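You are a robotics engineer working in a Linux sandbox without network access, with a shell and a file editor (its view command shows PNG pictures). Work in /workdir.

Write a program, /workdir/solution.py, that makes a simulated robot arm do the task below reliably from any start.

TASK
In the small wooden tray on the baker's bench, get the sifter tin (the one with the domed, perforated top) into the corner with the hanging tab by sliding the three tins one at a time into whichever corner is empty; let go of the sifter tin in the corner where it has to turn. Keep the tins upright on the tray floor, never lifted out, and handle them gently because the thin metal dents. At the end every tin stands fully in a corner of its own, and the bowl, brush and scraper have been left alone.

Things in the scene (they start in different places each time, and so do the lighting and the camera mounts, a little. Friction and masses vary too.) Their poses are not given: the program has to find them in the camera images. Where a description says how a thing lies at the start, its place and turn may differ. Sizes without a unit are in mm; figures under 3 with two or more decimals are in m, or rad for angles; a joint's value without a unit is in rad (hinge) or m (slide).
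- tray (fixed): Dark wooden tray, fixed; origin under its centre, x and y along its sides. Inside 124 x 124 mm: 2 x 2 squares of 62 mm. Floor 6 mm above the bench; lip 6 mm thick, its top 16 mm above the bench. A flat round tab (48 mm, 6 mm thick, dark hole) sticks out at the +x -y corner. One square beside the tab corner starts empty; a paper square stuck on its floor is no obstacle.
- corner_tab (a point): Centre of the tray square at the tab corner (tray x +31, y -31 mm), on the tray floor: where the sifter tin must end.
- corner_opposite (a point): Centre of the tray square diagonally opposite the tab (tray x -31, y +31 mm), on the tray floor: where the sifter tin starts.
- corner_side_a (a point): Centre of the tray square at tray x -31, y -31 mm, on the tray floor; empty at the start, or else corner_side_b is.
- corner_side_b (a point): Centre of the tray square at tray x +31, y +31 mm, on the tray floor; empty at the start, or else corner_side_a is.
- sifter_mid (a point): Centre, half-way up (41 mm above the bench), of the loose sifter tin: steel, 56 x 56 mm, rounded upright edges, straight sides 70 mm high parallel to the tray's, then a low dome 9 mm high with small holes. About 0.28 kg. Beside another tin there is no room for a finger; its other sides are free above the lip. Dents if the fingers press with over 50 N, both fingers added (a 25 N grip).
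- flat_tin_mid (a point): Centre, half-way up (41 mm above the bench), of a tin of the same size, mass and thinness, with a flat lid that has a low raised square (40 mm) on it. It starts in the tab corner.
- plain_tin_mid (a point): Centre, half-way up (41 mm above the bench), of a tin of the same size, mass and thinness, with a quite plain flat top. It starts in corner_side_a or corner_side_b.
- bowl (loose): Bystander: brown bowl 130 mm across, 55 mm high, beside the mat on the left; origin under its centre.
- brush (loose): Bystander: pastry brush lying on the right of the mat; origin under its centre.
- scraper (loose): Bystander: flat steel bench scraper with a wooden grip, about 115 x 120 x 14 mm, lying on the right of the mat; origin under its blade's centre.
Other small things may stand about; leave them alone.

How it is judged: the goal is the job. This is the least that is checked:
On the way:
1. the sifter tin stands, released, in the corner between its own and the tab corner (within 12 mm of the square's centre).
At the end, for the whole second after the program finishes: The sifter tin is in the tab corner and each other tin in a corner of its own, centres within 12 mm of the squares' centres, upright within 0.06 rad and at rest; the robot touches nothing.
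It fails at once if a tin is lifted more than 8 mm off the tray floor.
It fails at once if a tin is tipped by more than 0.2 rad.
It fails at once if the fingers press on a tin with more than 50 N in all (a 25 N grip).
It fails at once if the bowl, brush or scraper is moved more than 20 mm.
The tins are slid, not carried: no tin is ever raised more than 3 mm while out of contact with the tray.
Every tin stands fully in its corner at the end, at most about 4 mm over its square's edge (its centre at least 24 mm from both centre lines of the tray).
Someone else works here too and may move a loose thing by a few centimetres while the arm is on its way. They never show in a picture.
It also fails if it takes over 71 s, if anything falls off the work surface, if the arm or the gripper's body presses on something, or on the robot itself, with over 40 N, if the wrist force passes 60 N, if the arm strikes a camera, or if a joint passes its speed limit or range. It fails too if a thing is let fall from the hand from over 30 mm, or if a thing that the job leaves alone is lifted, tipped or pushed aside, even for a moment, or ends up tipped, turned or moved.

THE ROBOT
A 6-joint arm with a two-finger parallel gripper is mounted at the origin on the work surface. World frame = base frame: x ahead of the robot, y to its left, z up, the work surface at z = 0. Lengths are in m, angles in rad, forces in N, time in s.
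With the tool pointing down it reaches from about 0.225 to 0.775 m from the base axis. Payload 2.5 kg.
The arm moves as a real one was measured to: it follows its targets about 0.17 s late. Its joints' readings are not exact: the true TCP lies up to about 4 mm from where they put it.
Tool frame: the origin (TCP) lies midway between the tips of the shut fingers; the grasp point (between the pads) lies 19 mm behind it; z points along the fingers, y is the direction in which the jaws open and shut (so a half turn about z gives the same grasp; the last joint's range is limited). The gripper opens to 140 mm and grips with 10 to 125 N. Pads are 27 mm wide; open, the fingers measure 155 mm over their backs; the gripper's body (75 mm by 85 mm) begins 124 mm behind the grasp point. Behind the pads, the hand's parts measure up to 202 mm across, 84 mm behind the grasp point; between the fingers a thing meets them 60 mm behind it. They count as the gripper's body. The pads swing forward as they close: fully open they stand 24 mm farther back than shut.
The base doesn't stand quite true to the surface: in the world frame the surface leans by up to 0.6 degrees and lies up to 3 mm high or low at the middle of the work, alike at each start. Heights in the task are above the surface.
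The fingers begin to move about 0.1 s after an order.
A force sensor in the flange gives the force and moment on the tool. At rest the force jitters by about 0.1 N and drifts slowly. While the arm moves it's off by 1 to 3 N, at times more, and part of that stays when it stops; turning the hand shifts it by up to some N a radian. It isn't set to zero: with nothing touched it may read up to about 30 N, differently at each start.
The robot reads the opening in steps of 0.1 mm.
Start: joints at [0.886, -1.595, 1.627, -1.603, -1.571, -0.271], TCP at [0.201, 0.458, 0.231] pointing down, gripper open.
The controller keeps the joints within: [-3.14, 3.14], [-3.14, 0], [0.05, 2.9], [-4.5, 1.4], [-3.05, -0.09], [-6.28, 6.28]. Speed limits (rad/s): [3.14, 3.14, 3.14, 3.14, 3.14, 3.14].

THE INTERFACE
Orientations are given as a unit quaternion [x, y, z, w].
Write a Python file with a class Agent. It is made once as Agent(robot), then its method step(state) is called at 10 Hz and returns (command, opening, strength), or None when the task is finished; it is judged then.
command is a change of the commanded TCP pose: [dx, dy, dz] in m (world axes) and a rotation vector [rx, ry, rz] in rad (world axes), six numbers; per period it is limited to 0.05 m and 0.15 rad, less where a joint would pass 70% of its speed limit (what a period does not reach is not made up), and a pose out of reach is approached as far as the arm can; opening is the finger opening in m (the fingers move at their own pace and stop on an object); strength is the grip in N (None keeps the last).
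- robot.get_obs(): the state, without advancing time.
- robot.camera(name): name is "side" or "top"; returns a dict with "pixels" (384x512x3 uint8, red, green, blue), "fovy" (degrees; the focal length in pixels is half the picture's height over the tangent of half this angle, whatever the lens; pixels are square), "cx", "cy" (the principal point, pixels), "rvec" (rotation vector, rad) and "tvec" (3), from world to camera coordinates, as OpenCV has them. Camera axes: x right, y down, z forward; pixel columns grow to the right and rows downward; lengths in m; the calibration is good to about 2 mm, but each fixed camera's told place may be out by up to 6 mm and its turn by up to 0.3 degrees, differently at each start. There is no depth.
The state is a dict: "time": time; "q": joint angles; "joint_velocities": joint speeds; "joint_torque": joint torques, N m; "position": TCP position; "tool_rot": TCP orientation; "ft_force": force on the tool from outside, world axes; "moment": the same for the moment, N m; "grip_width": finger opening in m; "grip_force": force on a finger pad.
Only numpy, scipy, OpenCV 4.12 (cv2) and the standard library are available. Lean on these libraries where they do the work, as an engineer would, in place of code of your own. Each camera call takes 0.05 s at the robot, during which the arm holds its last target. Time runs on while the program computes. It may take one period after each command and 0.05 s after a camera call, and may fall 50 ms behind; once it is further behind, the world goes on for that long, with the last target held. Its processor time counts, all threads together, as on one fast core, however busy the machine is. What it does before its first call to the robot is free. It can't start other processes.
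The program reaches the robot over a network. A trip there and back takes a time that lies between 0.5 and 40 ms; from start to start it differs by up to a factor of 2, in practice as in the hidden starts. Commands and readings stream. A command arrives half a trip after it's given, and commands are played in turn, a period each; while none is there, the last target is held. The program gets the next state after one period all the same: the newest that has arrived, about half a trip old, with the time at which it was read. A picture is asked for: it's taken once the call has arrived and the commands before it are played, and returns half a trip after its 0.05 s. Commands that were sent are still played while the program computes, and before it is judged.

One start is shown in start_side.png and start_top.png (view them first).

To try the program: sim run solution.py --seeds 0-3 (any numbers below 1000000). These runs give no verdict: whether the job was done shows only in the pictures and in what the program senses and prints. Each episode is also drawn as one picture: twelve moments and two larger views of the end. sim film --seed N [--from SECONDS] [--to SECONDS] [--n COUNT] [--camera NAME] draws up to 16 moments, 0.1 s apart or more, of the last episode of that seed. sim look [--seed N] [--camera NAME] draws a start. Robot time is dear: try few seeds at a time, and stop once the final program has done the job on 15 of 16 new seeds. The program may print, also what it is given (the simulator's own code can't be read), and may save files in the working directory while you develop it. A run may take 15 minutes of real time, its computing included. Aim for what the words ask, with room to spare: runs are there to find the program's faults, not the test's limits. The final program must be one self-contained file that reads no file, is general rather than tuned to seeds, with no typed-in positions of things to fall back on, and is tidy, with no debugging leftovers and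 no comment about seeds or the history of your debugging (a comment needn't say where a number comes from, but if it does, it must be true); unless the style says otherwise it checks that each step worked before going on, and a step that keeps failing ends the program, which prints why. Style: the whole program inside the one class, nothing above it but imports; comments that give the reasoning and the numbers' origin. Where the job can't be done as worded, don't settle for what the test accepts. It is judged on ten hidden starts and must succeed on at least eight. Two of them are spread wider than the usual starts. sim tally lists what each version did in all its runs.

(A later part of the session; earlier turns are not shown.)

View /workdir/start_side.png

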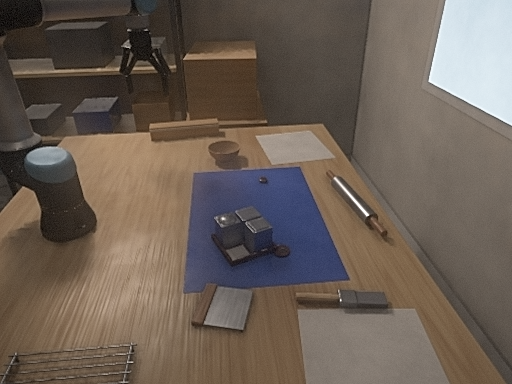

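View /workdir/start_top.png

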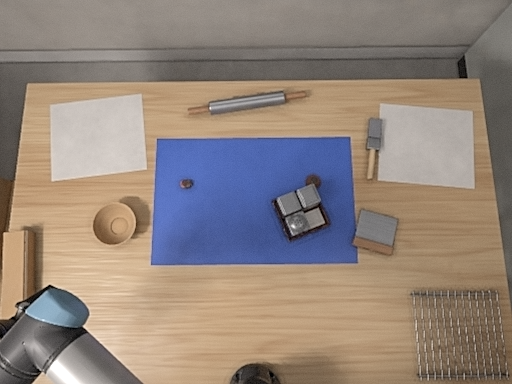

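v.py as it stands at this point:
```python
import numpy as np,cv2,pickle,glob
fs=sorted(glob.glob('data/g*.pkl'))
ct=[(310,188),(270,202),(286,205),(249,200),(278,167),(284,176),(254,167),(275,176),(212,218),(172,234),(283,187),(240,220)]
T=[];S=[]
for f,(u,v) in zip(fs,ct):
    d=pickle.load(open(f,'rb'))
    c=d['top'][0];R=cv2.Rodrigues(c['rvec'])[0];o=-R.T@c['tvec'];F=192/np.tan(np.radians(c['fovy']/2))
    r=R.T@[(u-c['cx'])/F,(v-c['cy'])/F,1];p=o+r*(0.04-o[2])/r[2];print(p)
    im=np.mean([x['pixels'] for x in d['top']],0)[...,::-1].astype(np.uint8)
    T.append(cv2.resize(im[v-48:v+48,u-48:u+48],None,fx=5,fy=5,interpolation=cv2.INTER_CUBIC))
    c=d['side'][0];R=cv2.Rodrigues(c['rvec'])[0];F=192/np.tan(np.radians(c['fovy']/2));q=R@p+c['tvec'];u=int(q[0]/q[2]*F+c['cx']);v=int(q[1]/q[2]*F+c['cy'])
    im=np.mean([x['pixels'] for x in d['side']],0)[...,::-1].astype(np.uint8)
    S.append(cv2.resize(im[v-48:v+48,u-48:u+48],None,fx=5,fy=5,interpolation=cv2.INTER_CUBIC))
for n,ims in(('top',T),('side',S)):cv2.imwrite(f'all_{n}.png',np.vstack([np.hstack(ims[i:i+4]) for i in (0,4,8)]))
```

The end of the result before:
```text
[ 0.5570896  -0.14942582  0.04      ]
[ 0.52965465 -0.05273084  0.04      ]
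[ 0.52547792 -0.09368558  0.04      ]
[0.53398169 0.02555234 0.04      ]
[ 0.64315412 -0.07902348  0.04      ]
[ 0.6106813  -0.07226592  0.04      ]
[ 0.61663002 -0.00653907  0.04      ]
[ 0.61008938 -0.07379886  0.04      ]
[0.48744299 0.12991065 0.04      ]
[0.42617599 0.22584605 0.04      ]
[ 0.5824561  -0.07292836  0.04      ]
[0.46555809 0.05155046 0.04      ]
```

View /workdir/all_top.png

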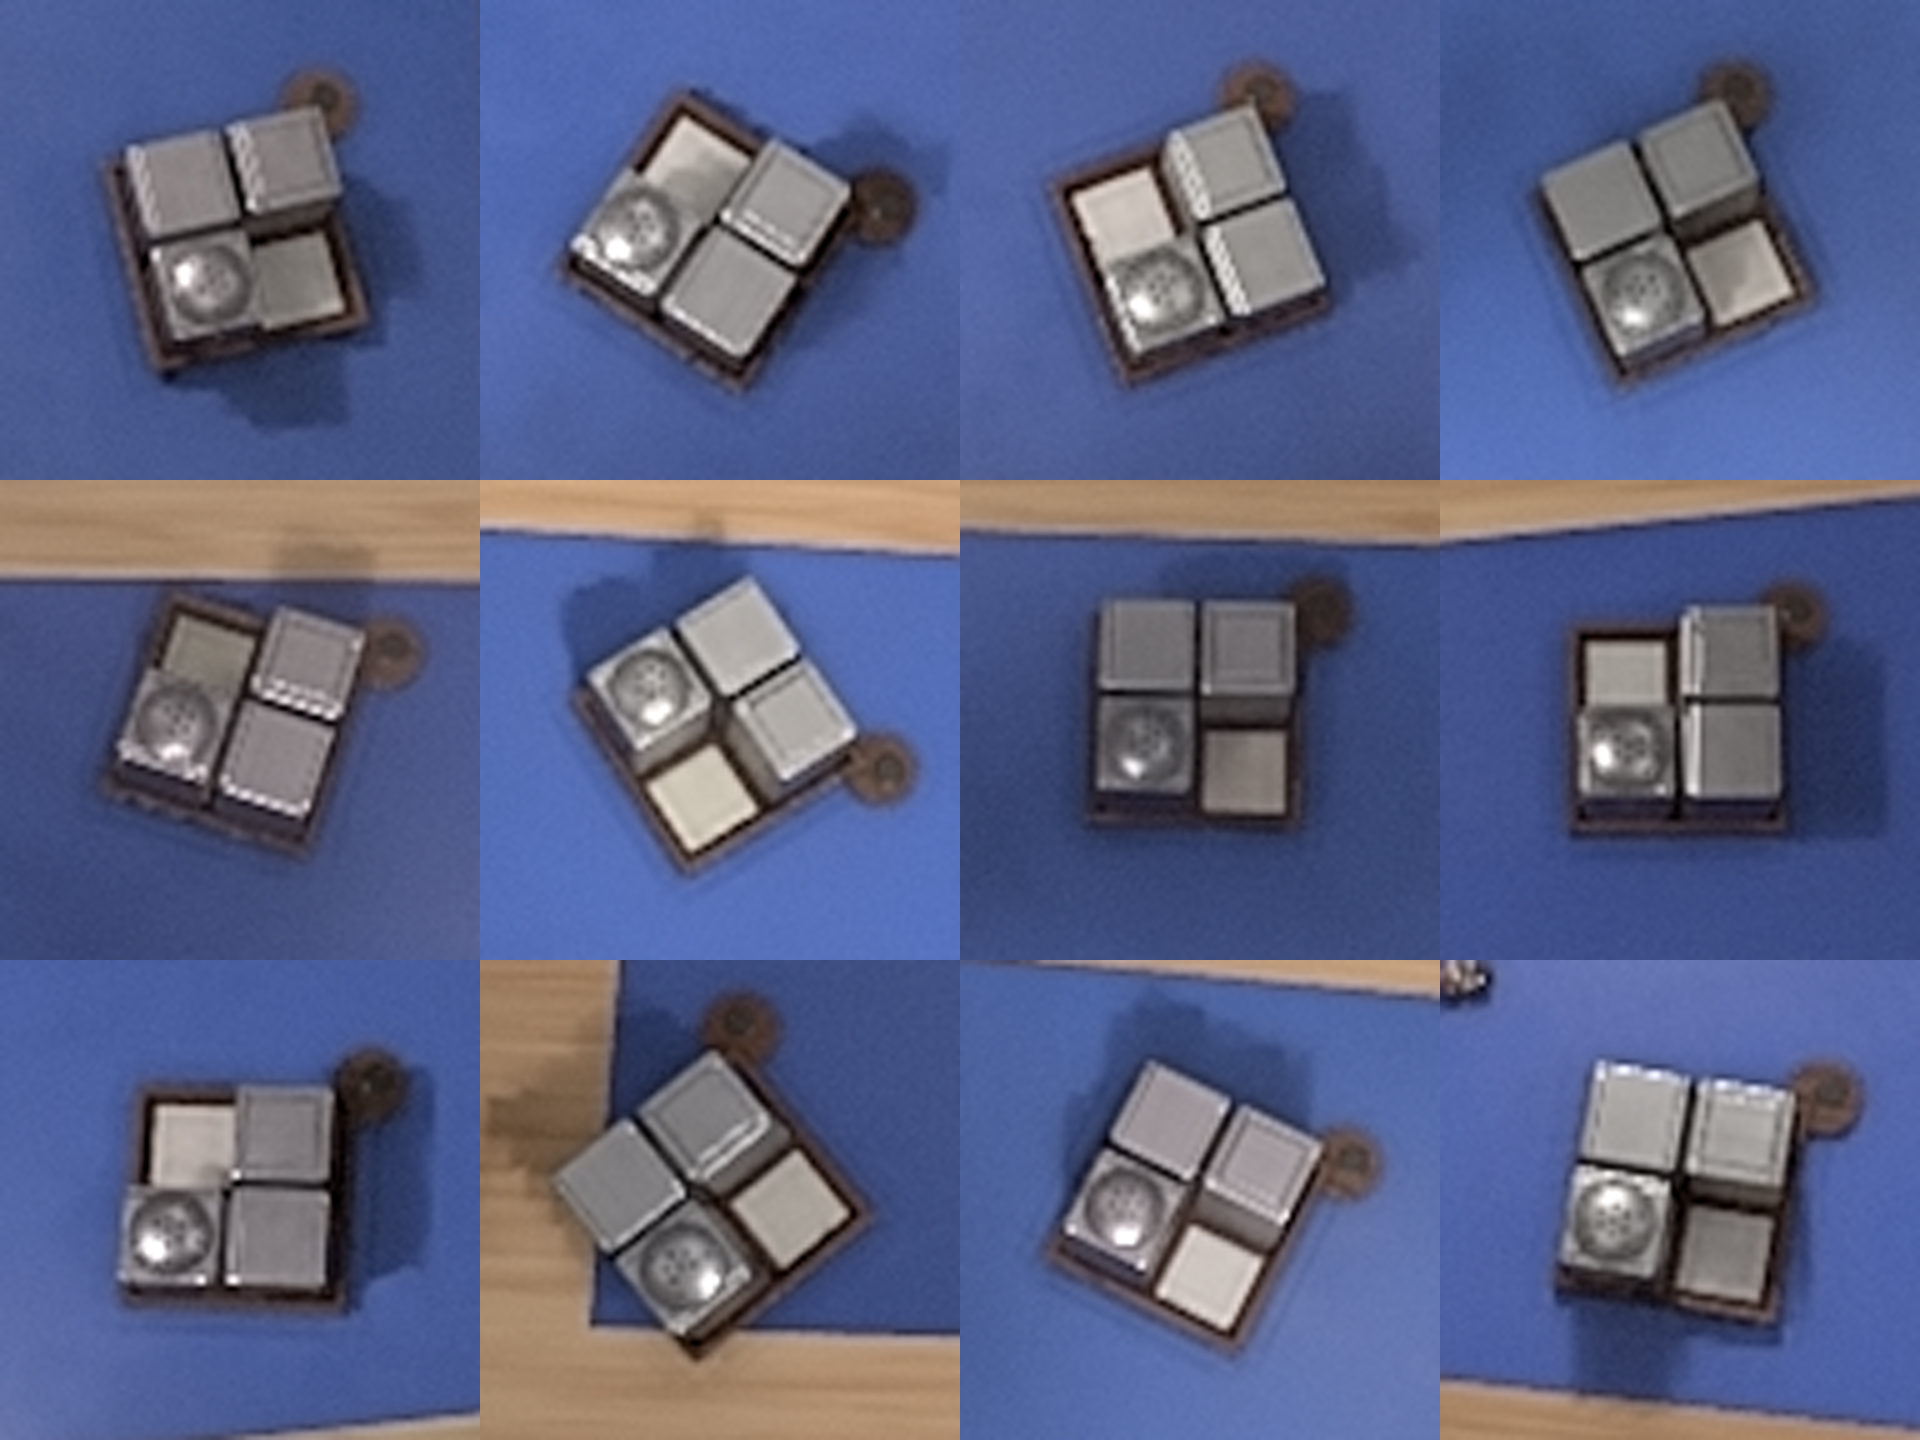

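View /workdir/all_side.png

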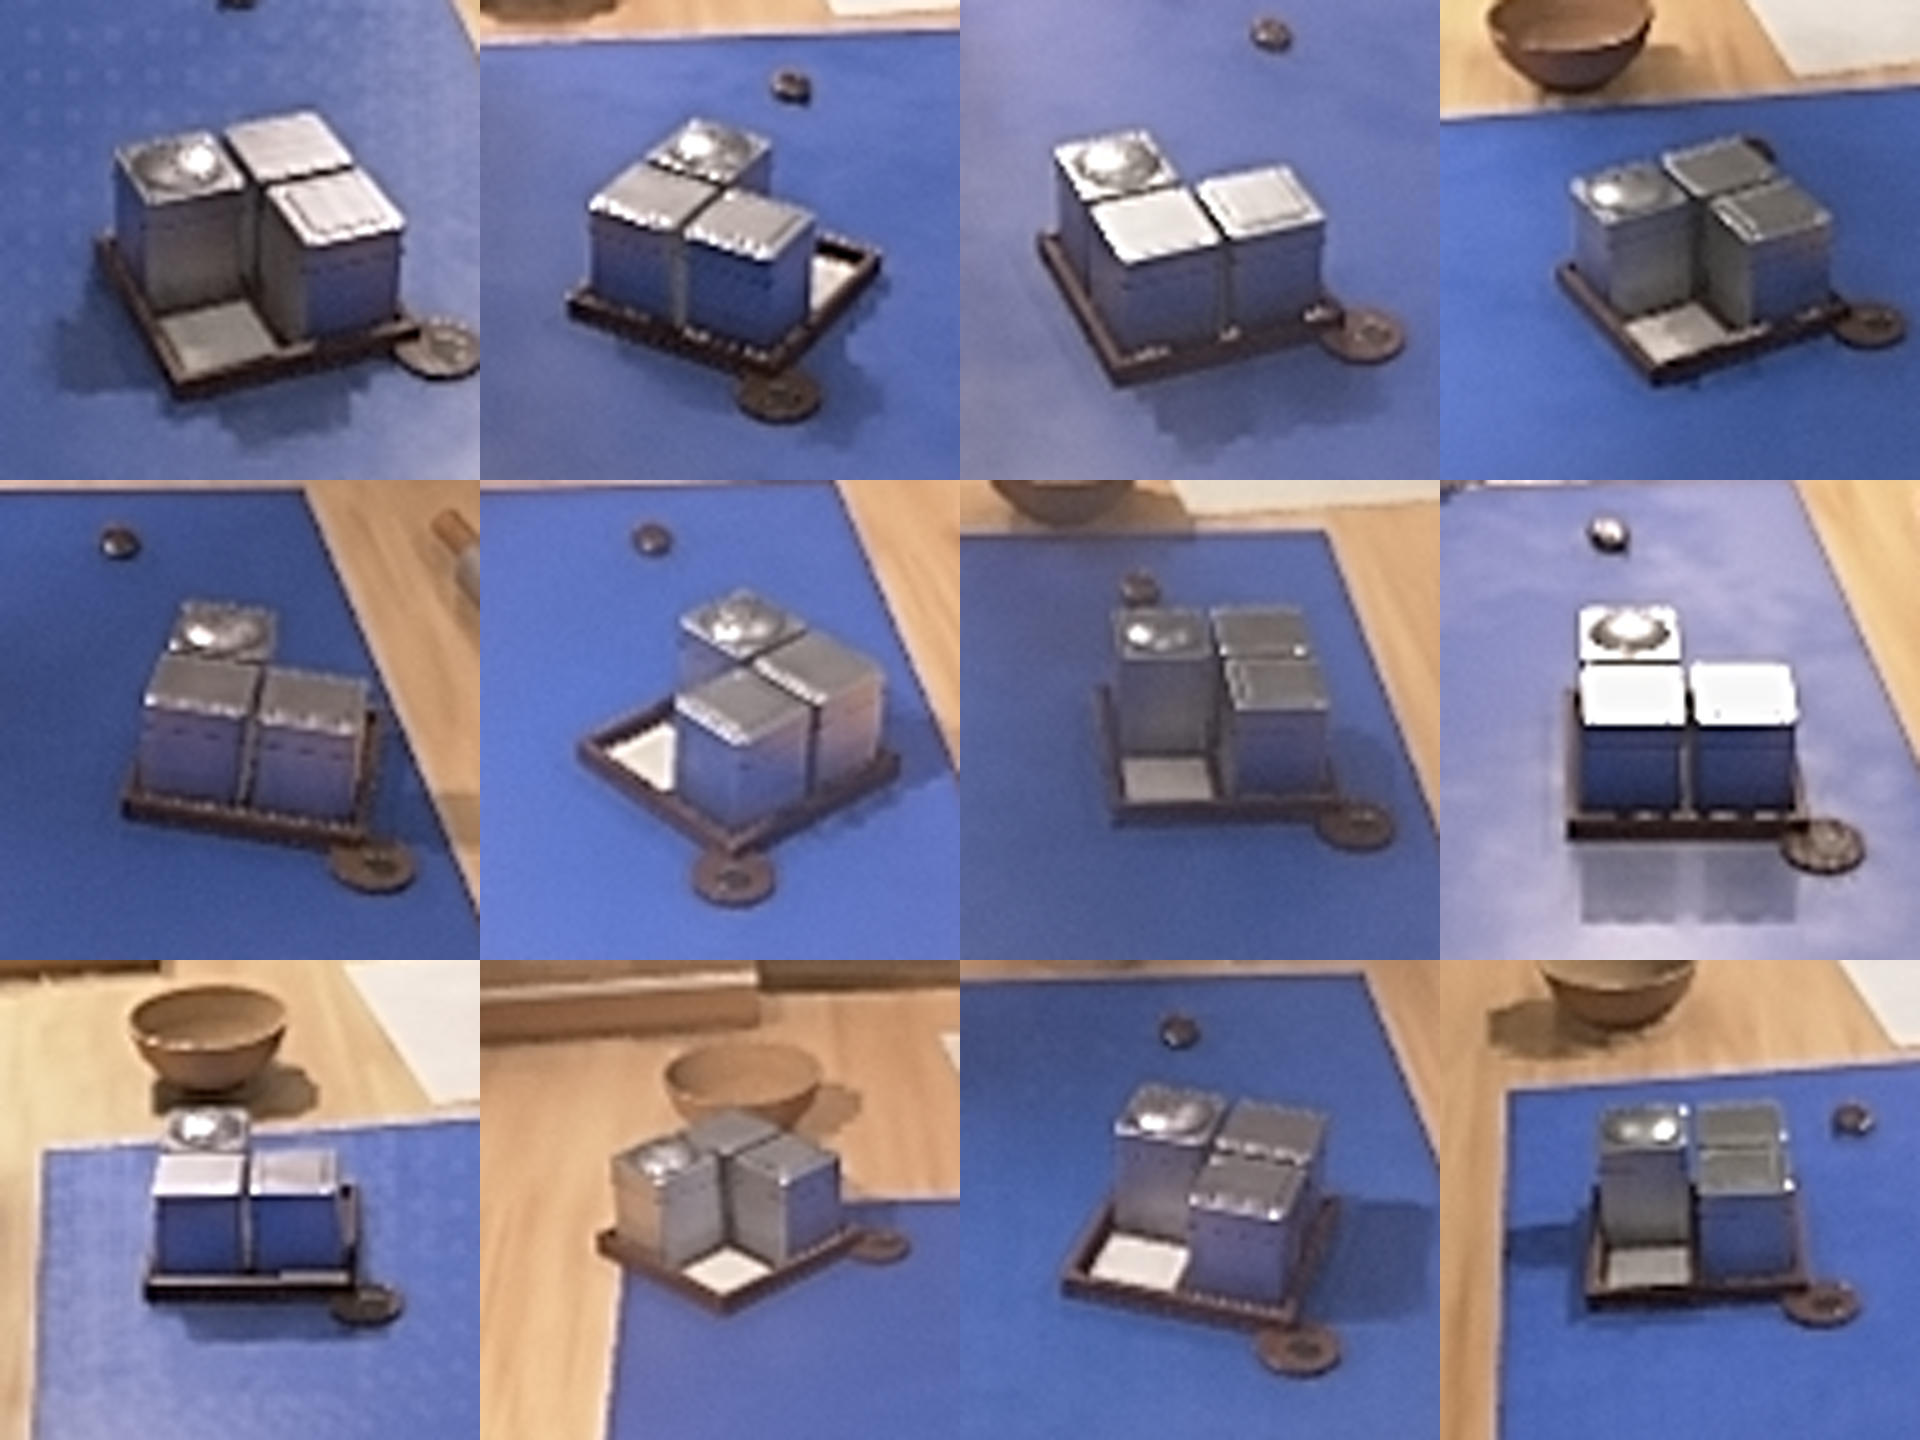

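```bash
cd /workdir; cat > vis.py <<'E'
import cv2
import numpy as np
from scipy import ndimage, optimize
from scipy.spatial.transform import Rotation


class Agent:
    # ---- Sizes from the task description (m) ----
    CELL = 0.031            # a square's centre from the tray's centre lines
    TIN = 0.028             # half a tin's width
    INNER = 0.062           # half the tray's inside
    OUTER = 0.068           # the same plus the lip
    FLOOR_Z = 0.006
    LIP_Z = 0.016
    LID_Z = 0.076           # floor plus the 70 mm straight sides
    TAB_R = 0.024
    TAB_AT = 0.080          # tab's centre along tray +x and -y, measured in pictures
    CORNERS = np.array([[1, 1], [-1, 1], [-1, -1], [1, -1]], float)
    SIDES = np.array([[1, 0], [0, 1], [-1, 0], [0, -1]], float)

    # ------------------------------------------------------------------ vision

    def picture(self, name):
        """One camera's picture with its gradients and its calibration."""
        shot = self.robot.camera(name)
        image = shot["pixels"].astype(np.float32)
        smooth = cv2.GaussianBlur(image, (0, 0), 0.6)
        rot = Rotation.from_rotvec(np.ravel(shot["rvec"])).as_matrix()
        return {
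            "image": image,
            "gradient": [cv2.Scharr(smooth, -1, *d, scale=1 / 32) for d in ((1, 0), (0, 1))],
            "rot": rot,
            "eye": -rot.T @ np.ravel(shot["tvec"]),
            "focal": len(image) / 2 / np.tan(np.radians(shot["fovy"]) / 2),
            "centre": np.array([shot["cx"], shot["cy"]]),
        }

    @staticmethod
    def project(view, points):
        local = (points - view["eye"]) @ view["rot"].T
        return local[..., :2] / local[..., 2:] * view["focal"] + view["centre"]

    @staticmethod
    def unproject(view, pixels, z):
        """World xy at height z under the pixels."""
        flat = (np.asarray(pixels) - view["centre"]) / view["focal"]
        ray = np.insert(flat, 2, 1.0, axis=-1) @ view["rot"]
        return view["eye"][:2] + ray[..., :2] * (z - view["eye"][2]) / ray[..., 2:]

    @staticmethod
    def turn(yaw):
        return np.array([[np.cos(yaw), -np.sin(yaw)], [np.sin(yaw), np.cos(yaw)]])

    @staticmethod
    def at_height(xy, z):
        return np.insert(np.asarray(xy, float), 2, z, axis=-1)

    def to_world(self, pose, points):
        """Tray-frame points in the world, for a tray pose (x, y, yaw)."""
        xy = points[..., :2] @ self.turn(pose[2]).T + pose[:2]
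        return np.concatenate([xy, points[..., 2:]], axis=-1)

    def eye_in_tray(self, view, pose):
        return np.append((view["eye"][:2] - pose[:2]) @ self.turn(pose[2]), view["eye"][2])

    def square_edges(self, centre, half, heights, count):
        """Rows of (point, outward normal) along a square's sides, short of its corners."""
        rows = []
        for normal, z in zip(self.SIDES, heights):
            along = np.outer(np.linspace(-0.8, 0.8, count), [-normal[1], normal[0]])
            points = self.at_height(centre + half * (normal + along), z)
            rows.append(np.hstack([points, np.tile([*normal, 0], (count, 1))]))
        return np.vstack(rows)

    def lid_edges(self, tin):
        return self.square_edges(tin, self.TIN, [self.LID_Z] * 4, 10)

    def tray_edges(self, eye):
        """Outline of tray and tab: the foot of walls that face the eye, else their top."""
        facing = self.SIDES @ eye[:2] > self.OUTER
        walls = self.square_edges(0, self.OUTER, np.where(facing, 0, self.LIP_Z), 24)
        angles = np.linspace(-2, 2, 24) - np.pi / 4
        normals = np.column_stack([np.cos(angles), np.sin(angles)])
        rim = self.TAB_AT * np.array([1, -1]) + self.TAB_R * normals
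        z = np.where(normals @ eye[:2] > 0, 0, self.FLOOR_Z)
        return np.vstack([walls, np.column_stack([rim, z, normals, 0 * z])])

    def unhidden(self, edges, eye, tins):
        """The edge points whose line of sight misses every tin (slab test)."""
        for tin in tins:
            points = edges[:, :3]
            box = np.array([[*(tin - self.TIN), 0], [*(tin + self.TIN), self.LID_Z - 0.001]])
            hits = (box[:, None] - points) / (eye - points)
            edges = edges[hits.max(0).min(1) < np.maximum(hits.min(0).max(1), 0)]
        return edges

    def edge_support(self, view, pose, edges, lid):
        """0 to 1 for each edge point: how clearly the picture shows that edge there.

        The sign matters, as like edges lie only two pixels apart: a lid is brighter
        than what is round it in some colour, and the tray has less blue than mat or bench.
        """
        points, normals = edges[..., :3], edges[..., 3:]
        here, ahead = (self.project(view, self.to_world(pose, p))
                       for p in (points, points + 0.001 * np.cross([0, 0, 1], normals)))
        along = (ahead - here) / np.linalg.norm(ahead - here, axis=-1, keepdims=True)
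        grid = here.reshape(-1, here.shape[-2], 2).astype(np.float32)
        gx, gy = (cv2.remap(g, grid, None, cv2.INTER_CUBIC).reshape(points.shape)
                  for g in view["gradient"])
        outward = gy * along[..., :1] - gx * along[..., 1:]
        step = np.maximum((-outward).max(-1) if lid else outward[..., 2], 0)
        return step / (step + 15)       # saturates, so that glints don't outvote plain edges

    def fit_tray(self, view, pose, tins, reach, free_yaw):
        """Best tray pose within `reach` pixels of `pose`, and its mean edge support."""
        eye = self.eye_in_tray(view, pose)
        outline = self.unhidden(self.tray_edges(eye), eye, tins)
        lids = np.vstack([self.lid_edges(tin) for tin in tins])

        def support(p, shifts=0):
            return np.concatenate([self.edge_support(view, p, outline + shifts, False),
                                   self.edge_support(view, p, lids + shifts, True)], -1).mean(-1)

        span = np.arange(-reach, reach + 0.1, 1.0)
        pixels = self.project(view, self.at_height(pose[:2], 0)) + self.lattice(span, span)
        places = self.unproject(view, pixels, 0)
        shifts = np.pad((places - pose[:2]) @ self.turn(pose[2]), ((0, 0), (0, 4)))[:, None]
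        start = np.append(places[support(pose, shifts).argmax()], pose[2])
        scale = np.array([0.002, 0.002, 0.04 * free_yaw])
        best = optimize.minimize(lambda d: -support(start + d * scale), np.zeros(3), method="Nelder-Mead",
                                 options={"initial_simplex": np.eye(4, 3), "xatol": 0.05, "fatol": 1e-3})
        return start + best.x * scale, -best.fun

    @staticmethod
    def lattice(xs, ys):
        return np.stack(np.meshgrid(xs, ys), -1).reshape(-1, 2)

    def rough_tray_poses(self, view):
        """A few guesses (yaw up to quarter turns): grey squares inside a dark brown frame."""
        res = 0.003     # about one pixel
        xs, ys = np.arange(0.15, 0.85, res), np.arange(-0.55, 0.55, res)   # the arm's reach
        grid = np.stack(np.meshgrid(xs, ys), -1)

        def plan_view(z):
            pixels = self.project(view, self.at_height(grid, z)).astype(np.float32)
            return cv2.remap(view["image"], pixels, None, cv2.INTER_LINEAR)

        high, low = plan_view(self.LID_Z), plan_view(self.LIP_Z)
        light = np.median(low.max(-1))
        grey = ((np.ptp(high, axis=-1) < 0.22 * high.max(-1)) & (high.max(-1) > 0.4 * light)).astype(np.float32)
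        dark = ((low.max(-1) < 0.65 * light) & (low[..., 0] > 0.9 * low[..., 2])).astype(np.float32)
        span = np.arange(-45, 46) * res
        patch = np.stack(np.meshgrid(span, span), -1)
        yaws = np.radians(np.arange(0, 90, 5))
        scores = []
        for yaw in yaws:
            size = np.abs(patch @ self.turn(yaw)).max(-1)
            inside, frame, around = (m / m.sum() for m in (
                size < 0.059, (size > 0.059) & (size < self.OUTER), (size > 0.072) & (size < 0.09)))
            scores.append(np.maximum(cv2.filter2D(grey, -1, inside - (frame + around) / 2), 0)
                          * np.maximum(cv2.filter2D(dark, -1, frame - around), 0))
        best, which = np.max(scores, 0), np.argmax(scores, 0)
        peaks = np.argwhere((best == ndimage.maximum_filter(best, 31)) & (best > 0.02 * best.max()))
        peaks = sorted(map(tuple, peaks), key=lambda p: -best[p])[:3]
        print([round(float(best[p]),3) for p in peaks])
        return [np.append(grid[p], yaws[which[p]]) for p in peaks]
E
cat > t1.py <<'E'
import pickle,glob,time,numpy as np,cv2
from vis import Agent
np.set_printoptions(precision=4,suppress=True,linewidth=200)
class R:
    def __init__(s,d):s.d=d
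    def camera(s,n):return s.d[n][0]
out={'top':[],'side':[]}
for f in sorted(glob.glob('data/g*.pkl')):
    a=Agent();a.robot=R(pickle.load(open(f,'rb')));t=time.process_time()
    V={n:a.picture(n) for n in out}
    p=a.rough_tray_poses(V['top'])[0];t1=time.process_time()
    H=[]
    for k in range(4):
        for s in(1,-1):
            tins=a.CELL*np.array([[-1,1],[s,s],[1,-1]])
            pt,st=a.fit_tray(V['top'],p+[0,0,k*np.pi/2],tins,2,1)
            ps,ss=a.fit_tray(V['side'],pt,tins,7,0)
            H.append((st+ss,st,ss,pt,ps,tins))
    H.sort(key=lambda h:-h[0]);h=H[0]
    print(p,h[3],(h[4]-h[3])[:2]*1e3,[np.round(x[1:3],2) for x in H[:3]],round(t1-t,2),round(time.process_time()-t1,2))
    for n,po in(('top',h[3]),('side',h[4])):
        v=V[n];eye=a.eye_in_tray(v,po);E=np.vstack([a.unhidden(a.tray_edges(eye),eye,h[5])]+[a.lid_edges(t) for t in h[5]])
        c=a.project(v,np.array([*po[:2],.04])).astype(int)-40
        im=cv2.resize(v['image'][c[1]:c[1]+80,c[0]:c[0]+80,::-1].astype(np.uint8),None,fx=6,fy=6,interpolation=cv2.INTER_CUBIC)
        for q in (a.project(v,a.to_world(po,E[:,:3]))-c+.5)*6-.5:cv2.circle(im,tuple(np.round(q).astype(int)),1,(0,255,0),-1)
        out[n].append(im)
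for n,ims in out.items():cv2.imwrite(f'all_{n}.png',np.vstack([np.hstack(ims[i:i+4]) for i in (0,4,8)]))
E
python3 t1.py
```

View /workdir/all_top.png

View /workdir/all_side.png

```text
[0.37, 0.111, 0.053]
[ 0.564  -0.148   0.2618] [ 0.5611 -0.146   0.2266] [ 1.1675 -1.3701] [array([0.53, 0.66]), array([0.48, 0.61]), array([0.41, 0.53])] 0.16 0.22
[0.461, 0.087, 0.066]
[ 0.537  -0.046   0.9599] [ 0.5379 -0.0462  5.6568] [-6.925  -0.7626] [array([0.57, 0.64]), array([0.51, 0.67]), array([0.48, 0.49])] 0.15 0.22
[0.372, 0.102, 0.025]
[ 0.528  -0.088   0.3491] [ 0.5277 -0.087   0.3032] [-11.4072   1.7674] [array([0.61, 0.68]), array([0.56, 0.63]), array([0.5 , 0.56])] 0.15 0.21
[0.287, 0.088, 0.037]
[0.54   0.032  0.3491] [0.5372 0.0311 0.3861] [  5.0414 -17.3764] [array([0.6 , 0.57]), array([0.55, 0.51]), array([0.49, 0.45])] 0.15 0.21
[0.314, 0.026, 0.018]
[ 0.651  -0.076   1.2217] [ 0.6493 -0.0752  5.9791] [5.4946 5.0623] [array([0.52, 0.48]), array([0.48, 0.45]), array([0.45, 0.41])] 0.15 0.21
[0.277, 0.046, 0.018]
[ 0.615  -0.073   0.6109] [ 0.613  -0.0694  5.3373] [6.0896 4.55  ] [array([0.66, 0.53]), array([0.6 , 0.53]), array([0.47, 0.43])] 0.15 0.21
[0.256, 0.071, 0.03]
[ 0.624 -0.001  0.   ] [ 0.6241 -0.0027  0.0053] [-0.83   12.5907] [array([0.56, 0.42]), array([0.51, 0.37]), array([0.45, 0.36])] 0.15 0.21
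[0.309, 0.091, 0.055]
[ 0.615  -0.073   1.4835] [ 0.6138 -0.0699  6.1855] [-2.3615  5.084 ] [array([0.52, 0.73]), array([0.47, 0.67]), array([0.43, 0.58])] 0.15 0.21
[0.383, 0.083, 0.041]
[0.495  0.134  1.3963] [0.4936 0.1345 6.1418] [-0.2853  6.7815] [array([0.57, 0.6 ]), array([0.52, 0.55]), array([0.45, 0.5 ])] 0.15 0.22
[0.3, 0.045, 0.04]
[0.429  0.236  0.6981] [0.4284 0.2345 0.7159] [ -2.433  -10.4898] [array([0.57, 0.42]), array([0.52, 0.37]), array([0.43, 0.37])] 0.15 0.21
[0.268, 0.094, 0.038]
[ 0.585  -0.064   1.1345] [ 0.5829 -0.0629  5.8974] [ 1.3661 -4.5434] [array([0.61, 0.49]), array([0.56, 0.47]), array([0.51, 0.4 ])] 0.15 0.22
[0.283, 0.125, 0.086]
[0.477  0.056  1.4835] [0.4736 0.0554 6.2138] [-1.2433  5.2823] [array([0.59, 0.44]), array([0.53, 0.38]), array([0.52, 0.38])] 0.15 0.21
```

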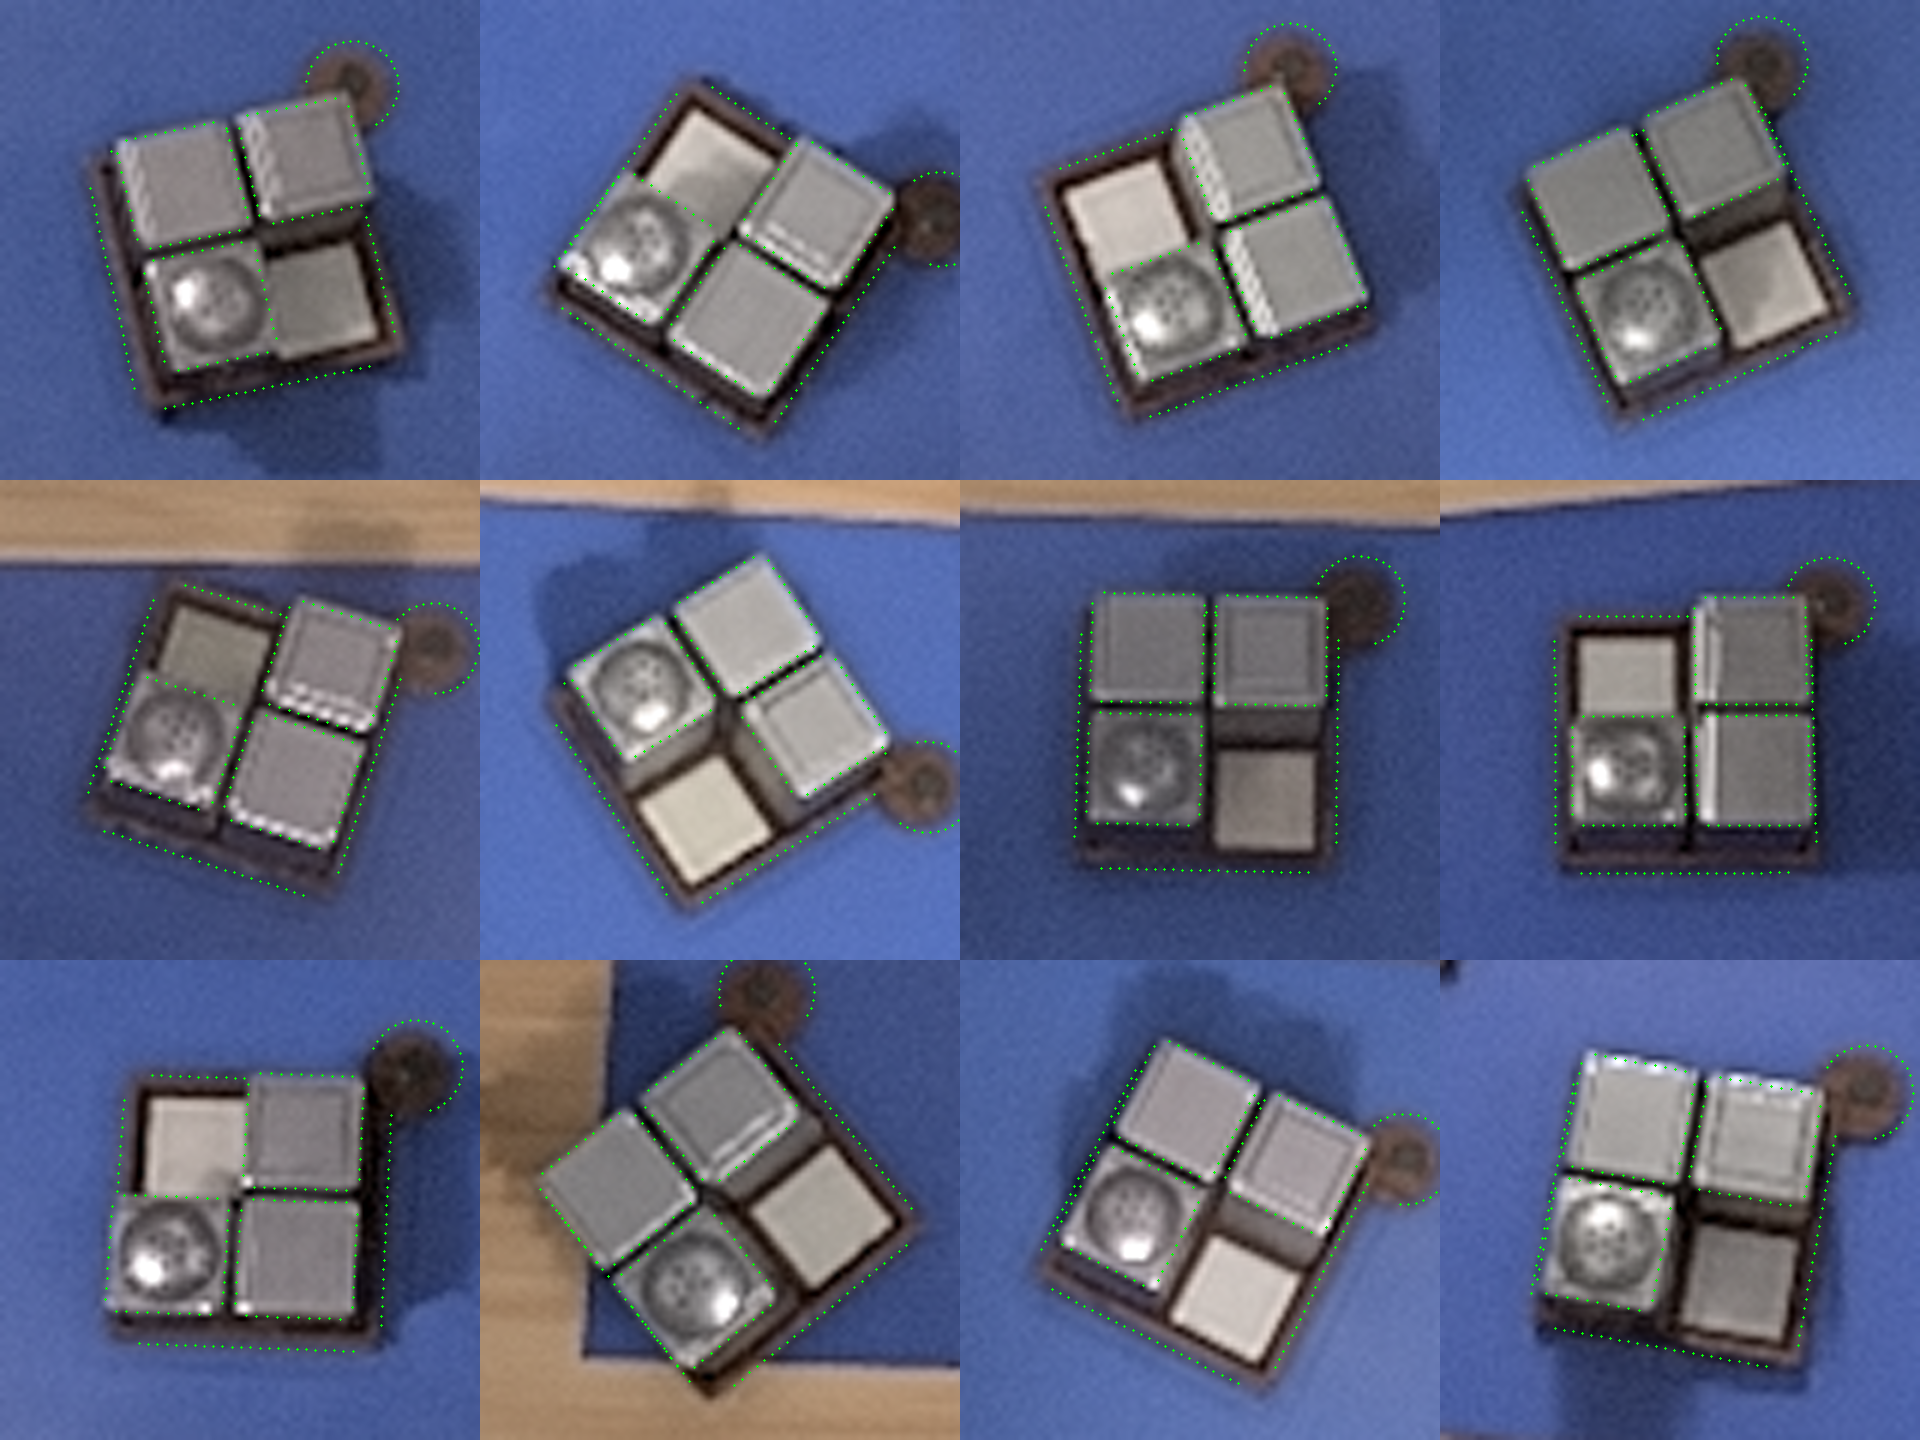

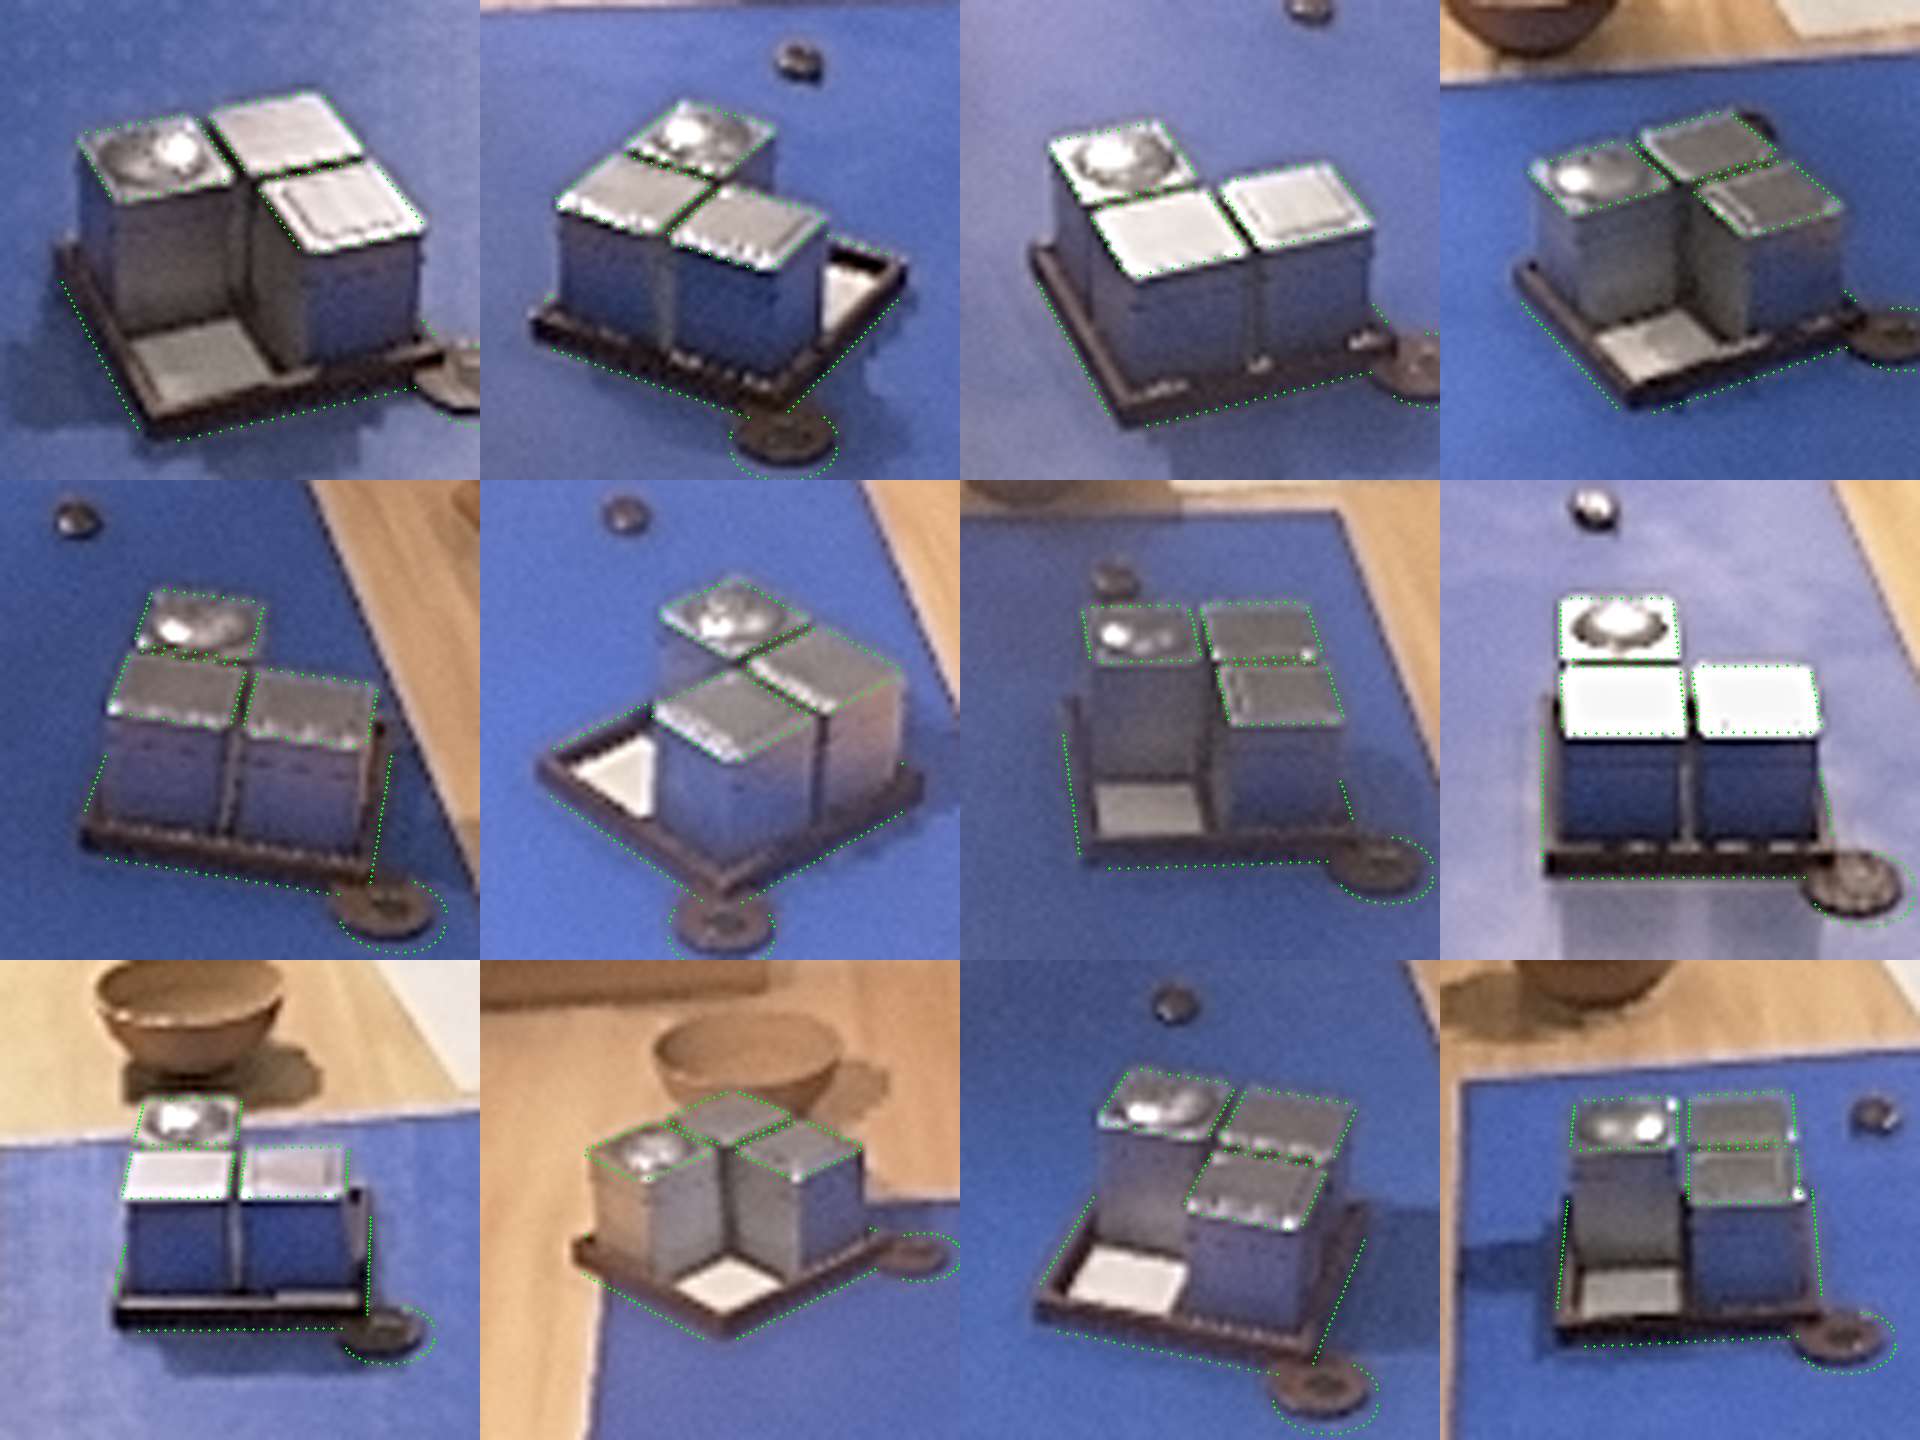

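```bash
cd /workdir; python3 - <<'E'
s=open('vis.py').read()
s=s.replace("np.where(facing, 0,","np.where(facing, self.FOOT_Z,").replace("> 0, 0, self.FLOOR_Z","> 0, self.FOOT_Z, self.FLOOR_Z").replace("    CORNERS = np.array([[1, 1], [-1, 1], [-1, -1], [1, -1]], float)\n","    FOOT_Z = 0.002\n").replace("        print([round(float(best[p]),3) for p in peaks])\n","")
open('vis.py','w').write(s)
E
cat > t2.py <<'E'
import pickle,glob,time,numpy as np,cv2
from vis import Agent
np.set_printoptions(precision=3,suppress=True,linewidth=200)
class R:
    def __init__(s,d):s.d=d
    def camera(s,n):return s.d[n][0]
D=[]
for f in sorted(glob.glob('data/g*.pkl')):
    a=Agent();a.robot=R(pickle.load(open(f,'rb')))
    V={n:a.picture(n) for n in('top','side')}
    p=a.rough_tray_poses(V['top'])[0];H=[]
    for k in range(4):
        for s in(1,-1):
            tins=a.CELL*np.array([[-1,1],[s,s],[1,-1]])
            pt,st=a.fit_tray(V['top'],p+[0,0,k*np.pi/2],tins,2,1)
            ps,ss=a.fit_tray(V['side'],pt,tins,7,0)
            H.append((st+ss,V,pt,ps,tins))
    D.append(max(H,key=lambda h:h[0]))
for k,vals in dict(TAB_AT=[.076,.077,.078,.079,.08],FOOT_Z=[0,.001,.002,.003,.004],LID_Z=[.074,.075,.076,.077,.078],TIN=[.027,.0275,.028,.0285,.029],OUTER=[.067,.068,.069]).items():
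    r=[];old=getattr(a,k)
    for v in vals:
        setattr(a,k,v);r.append(np.mean([[a.fit_tray(V['top'],pt,t,1,1)[1],a.fit_tray(V['side'],ps,t,1,1)[1]] for _,V,pt,ps,t in D],0))
    print(k,vals,np.array(r).T);setattr(a,k,vals[np.sum(r,1).argmax()] if k in('TAB_AT','FOOT_Z') else old)
print(np.degrees([a.fit_tray(V['top'],pt,t,1,1)[0][2]-a.fit_tray(V['side'],ps,t,1,1)[0][2] for _,V,pt,ps,t in D]))
E
python3 t2.py
```

```text
TAB_AT [0.076, 0.077, 0.078, 0.079, 0.08] [[0.575 0.575 0.574 0.572 0.57 ]
 [0.575 0.574 0.571 0.568 0.563]]
FOOT_Z [0, 0.001, 0.002, 0.003, 0.004] [[0.576 0.575 0.575 0.575 0.574]
 [0.572 0.575 0.575 0.573 0.569]]
LID_Z [0.074, 0.075, 0.076, 0.077, 0.078] [[0.574 0.575 0.575 0.576 0.582]
 [0.568 0.573 0.575 0.573 0.567]]
TIN [0.027, 0.0275, 0.028, 0.0285, 0.029] [[0.563 0.572 0.575 0.578 0.571]
 [0.572 0.575 0.575 0.571 0.564]]
OUTER [0.067, 0.068, 0.069] [[0.579 0.575 0.582]
 [0.574 0.575 0.573]]
[-0.719 -0.723  0.262  0.41   1.524 -0.053  0.282  0.727  0.983  0.627 -0.795 -0.072]
```

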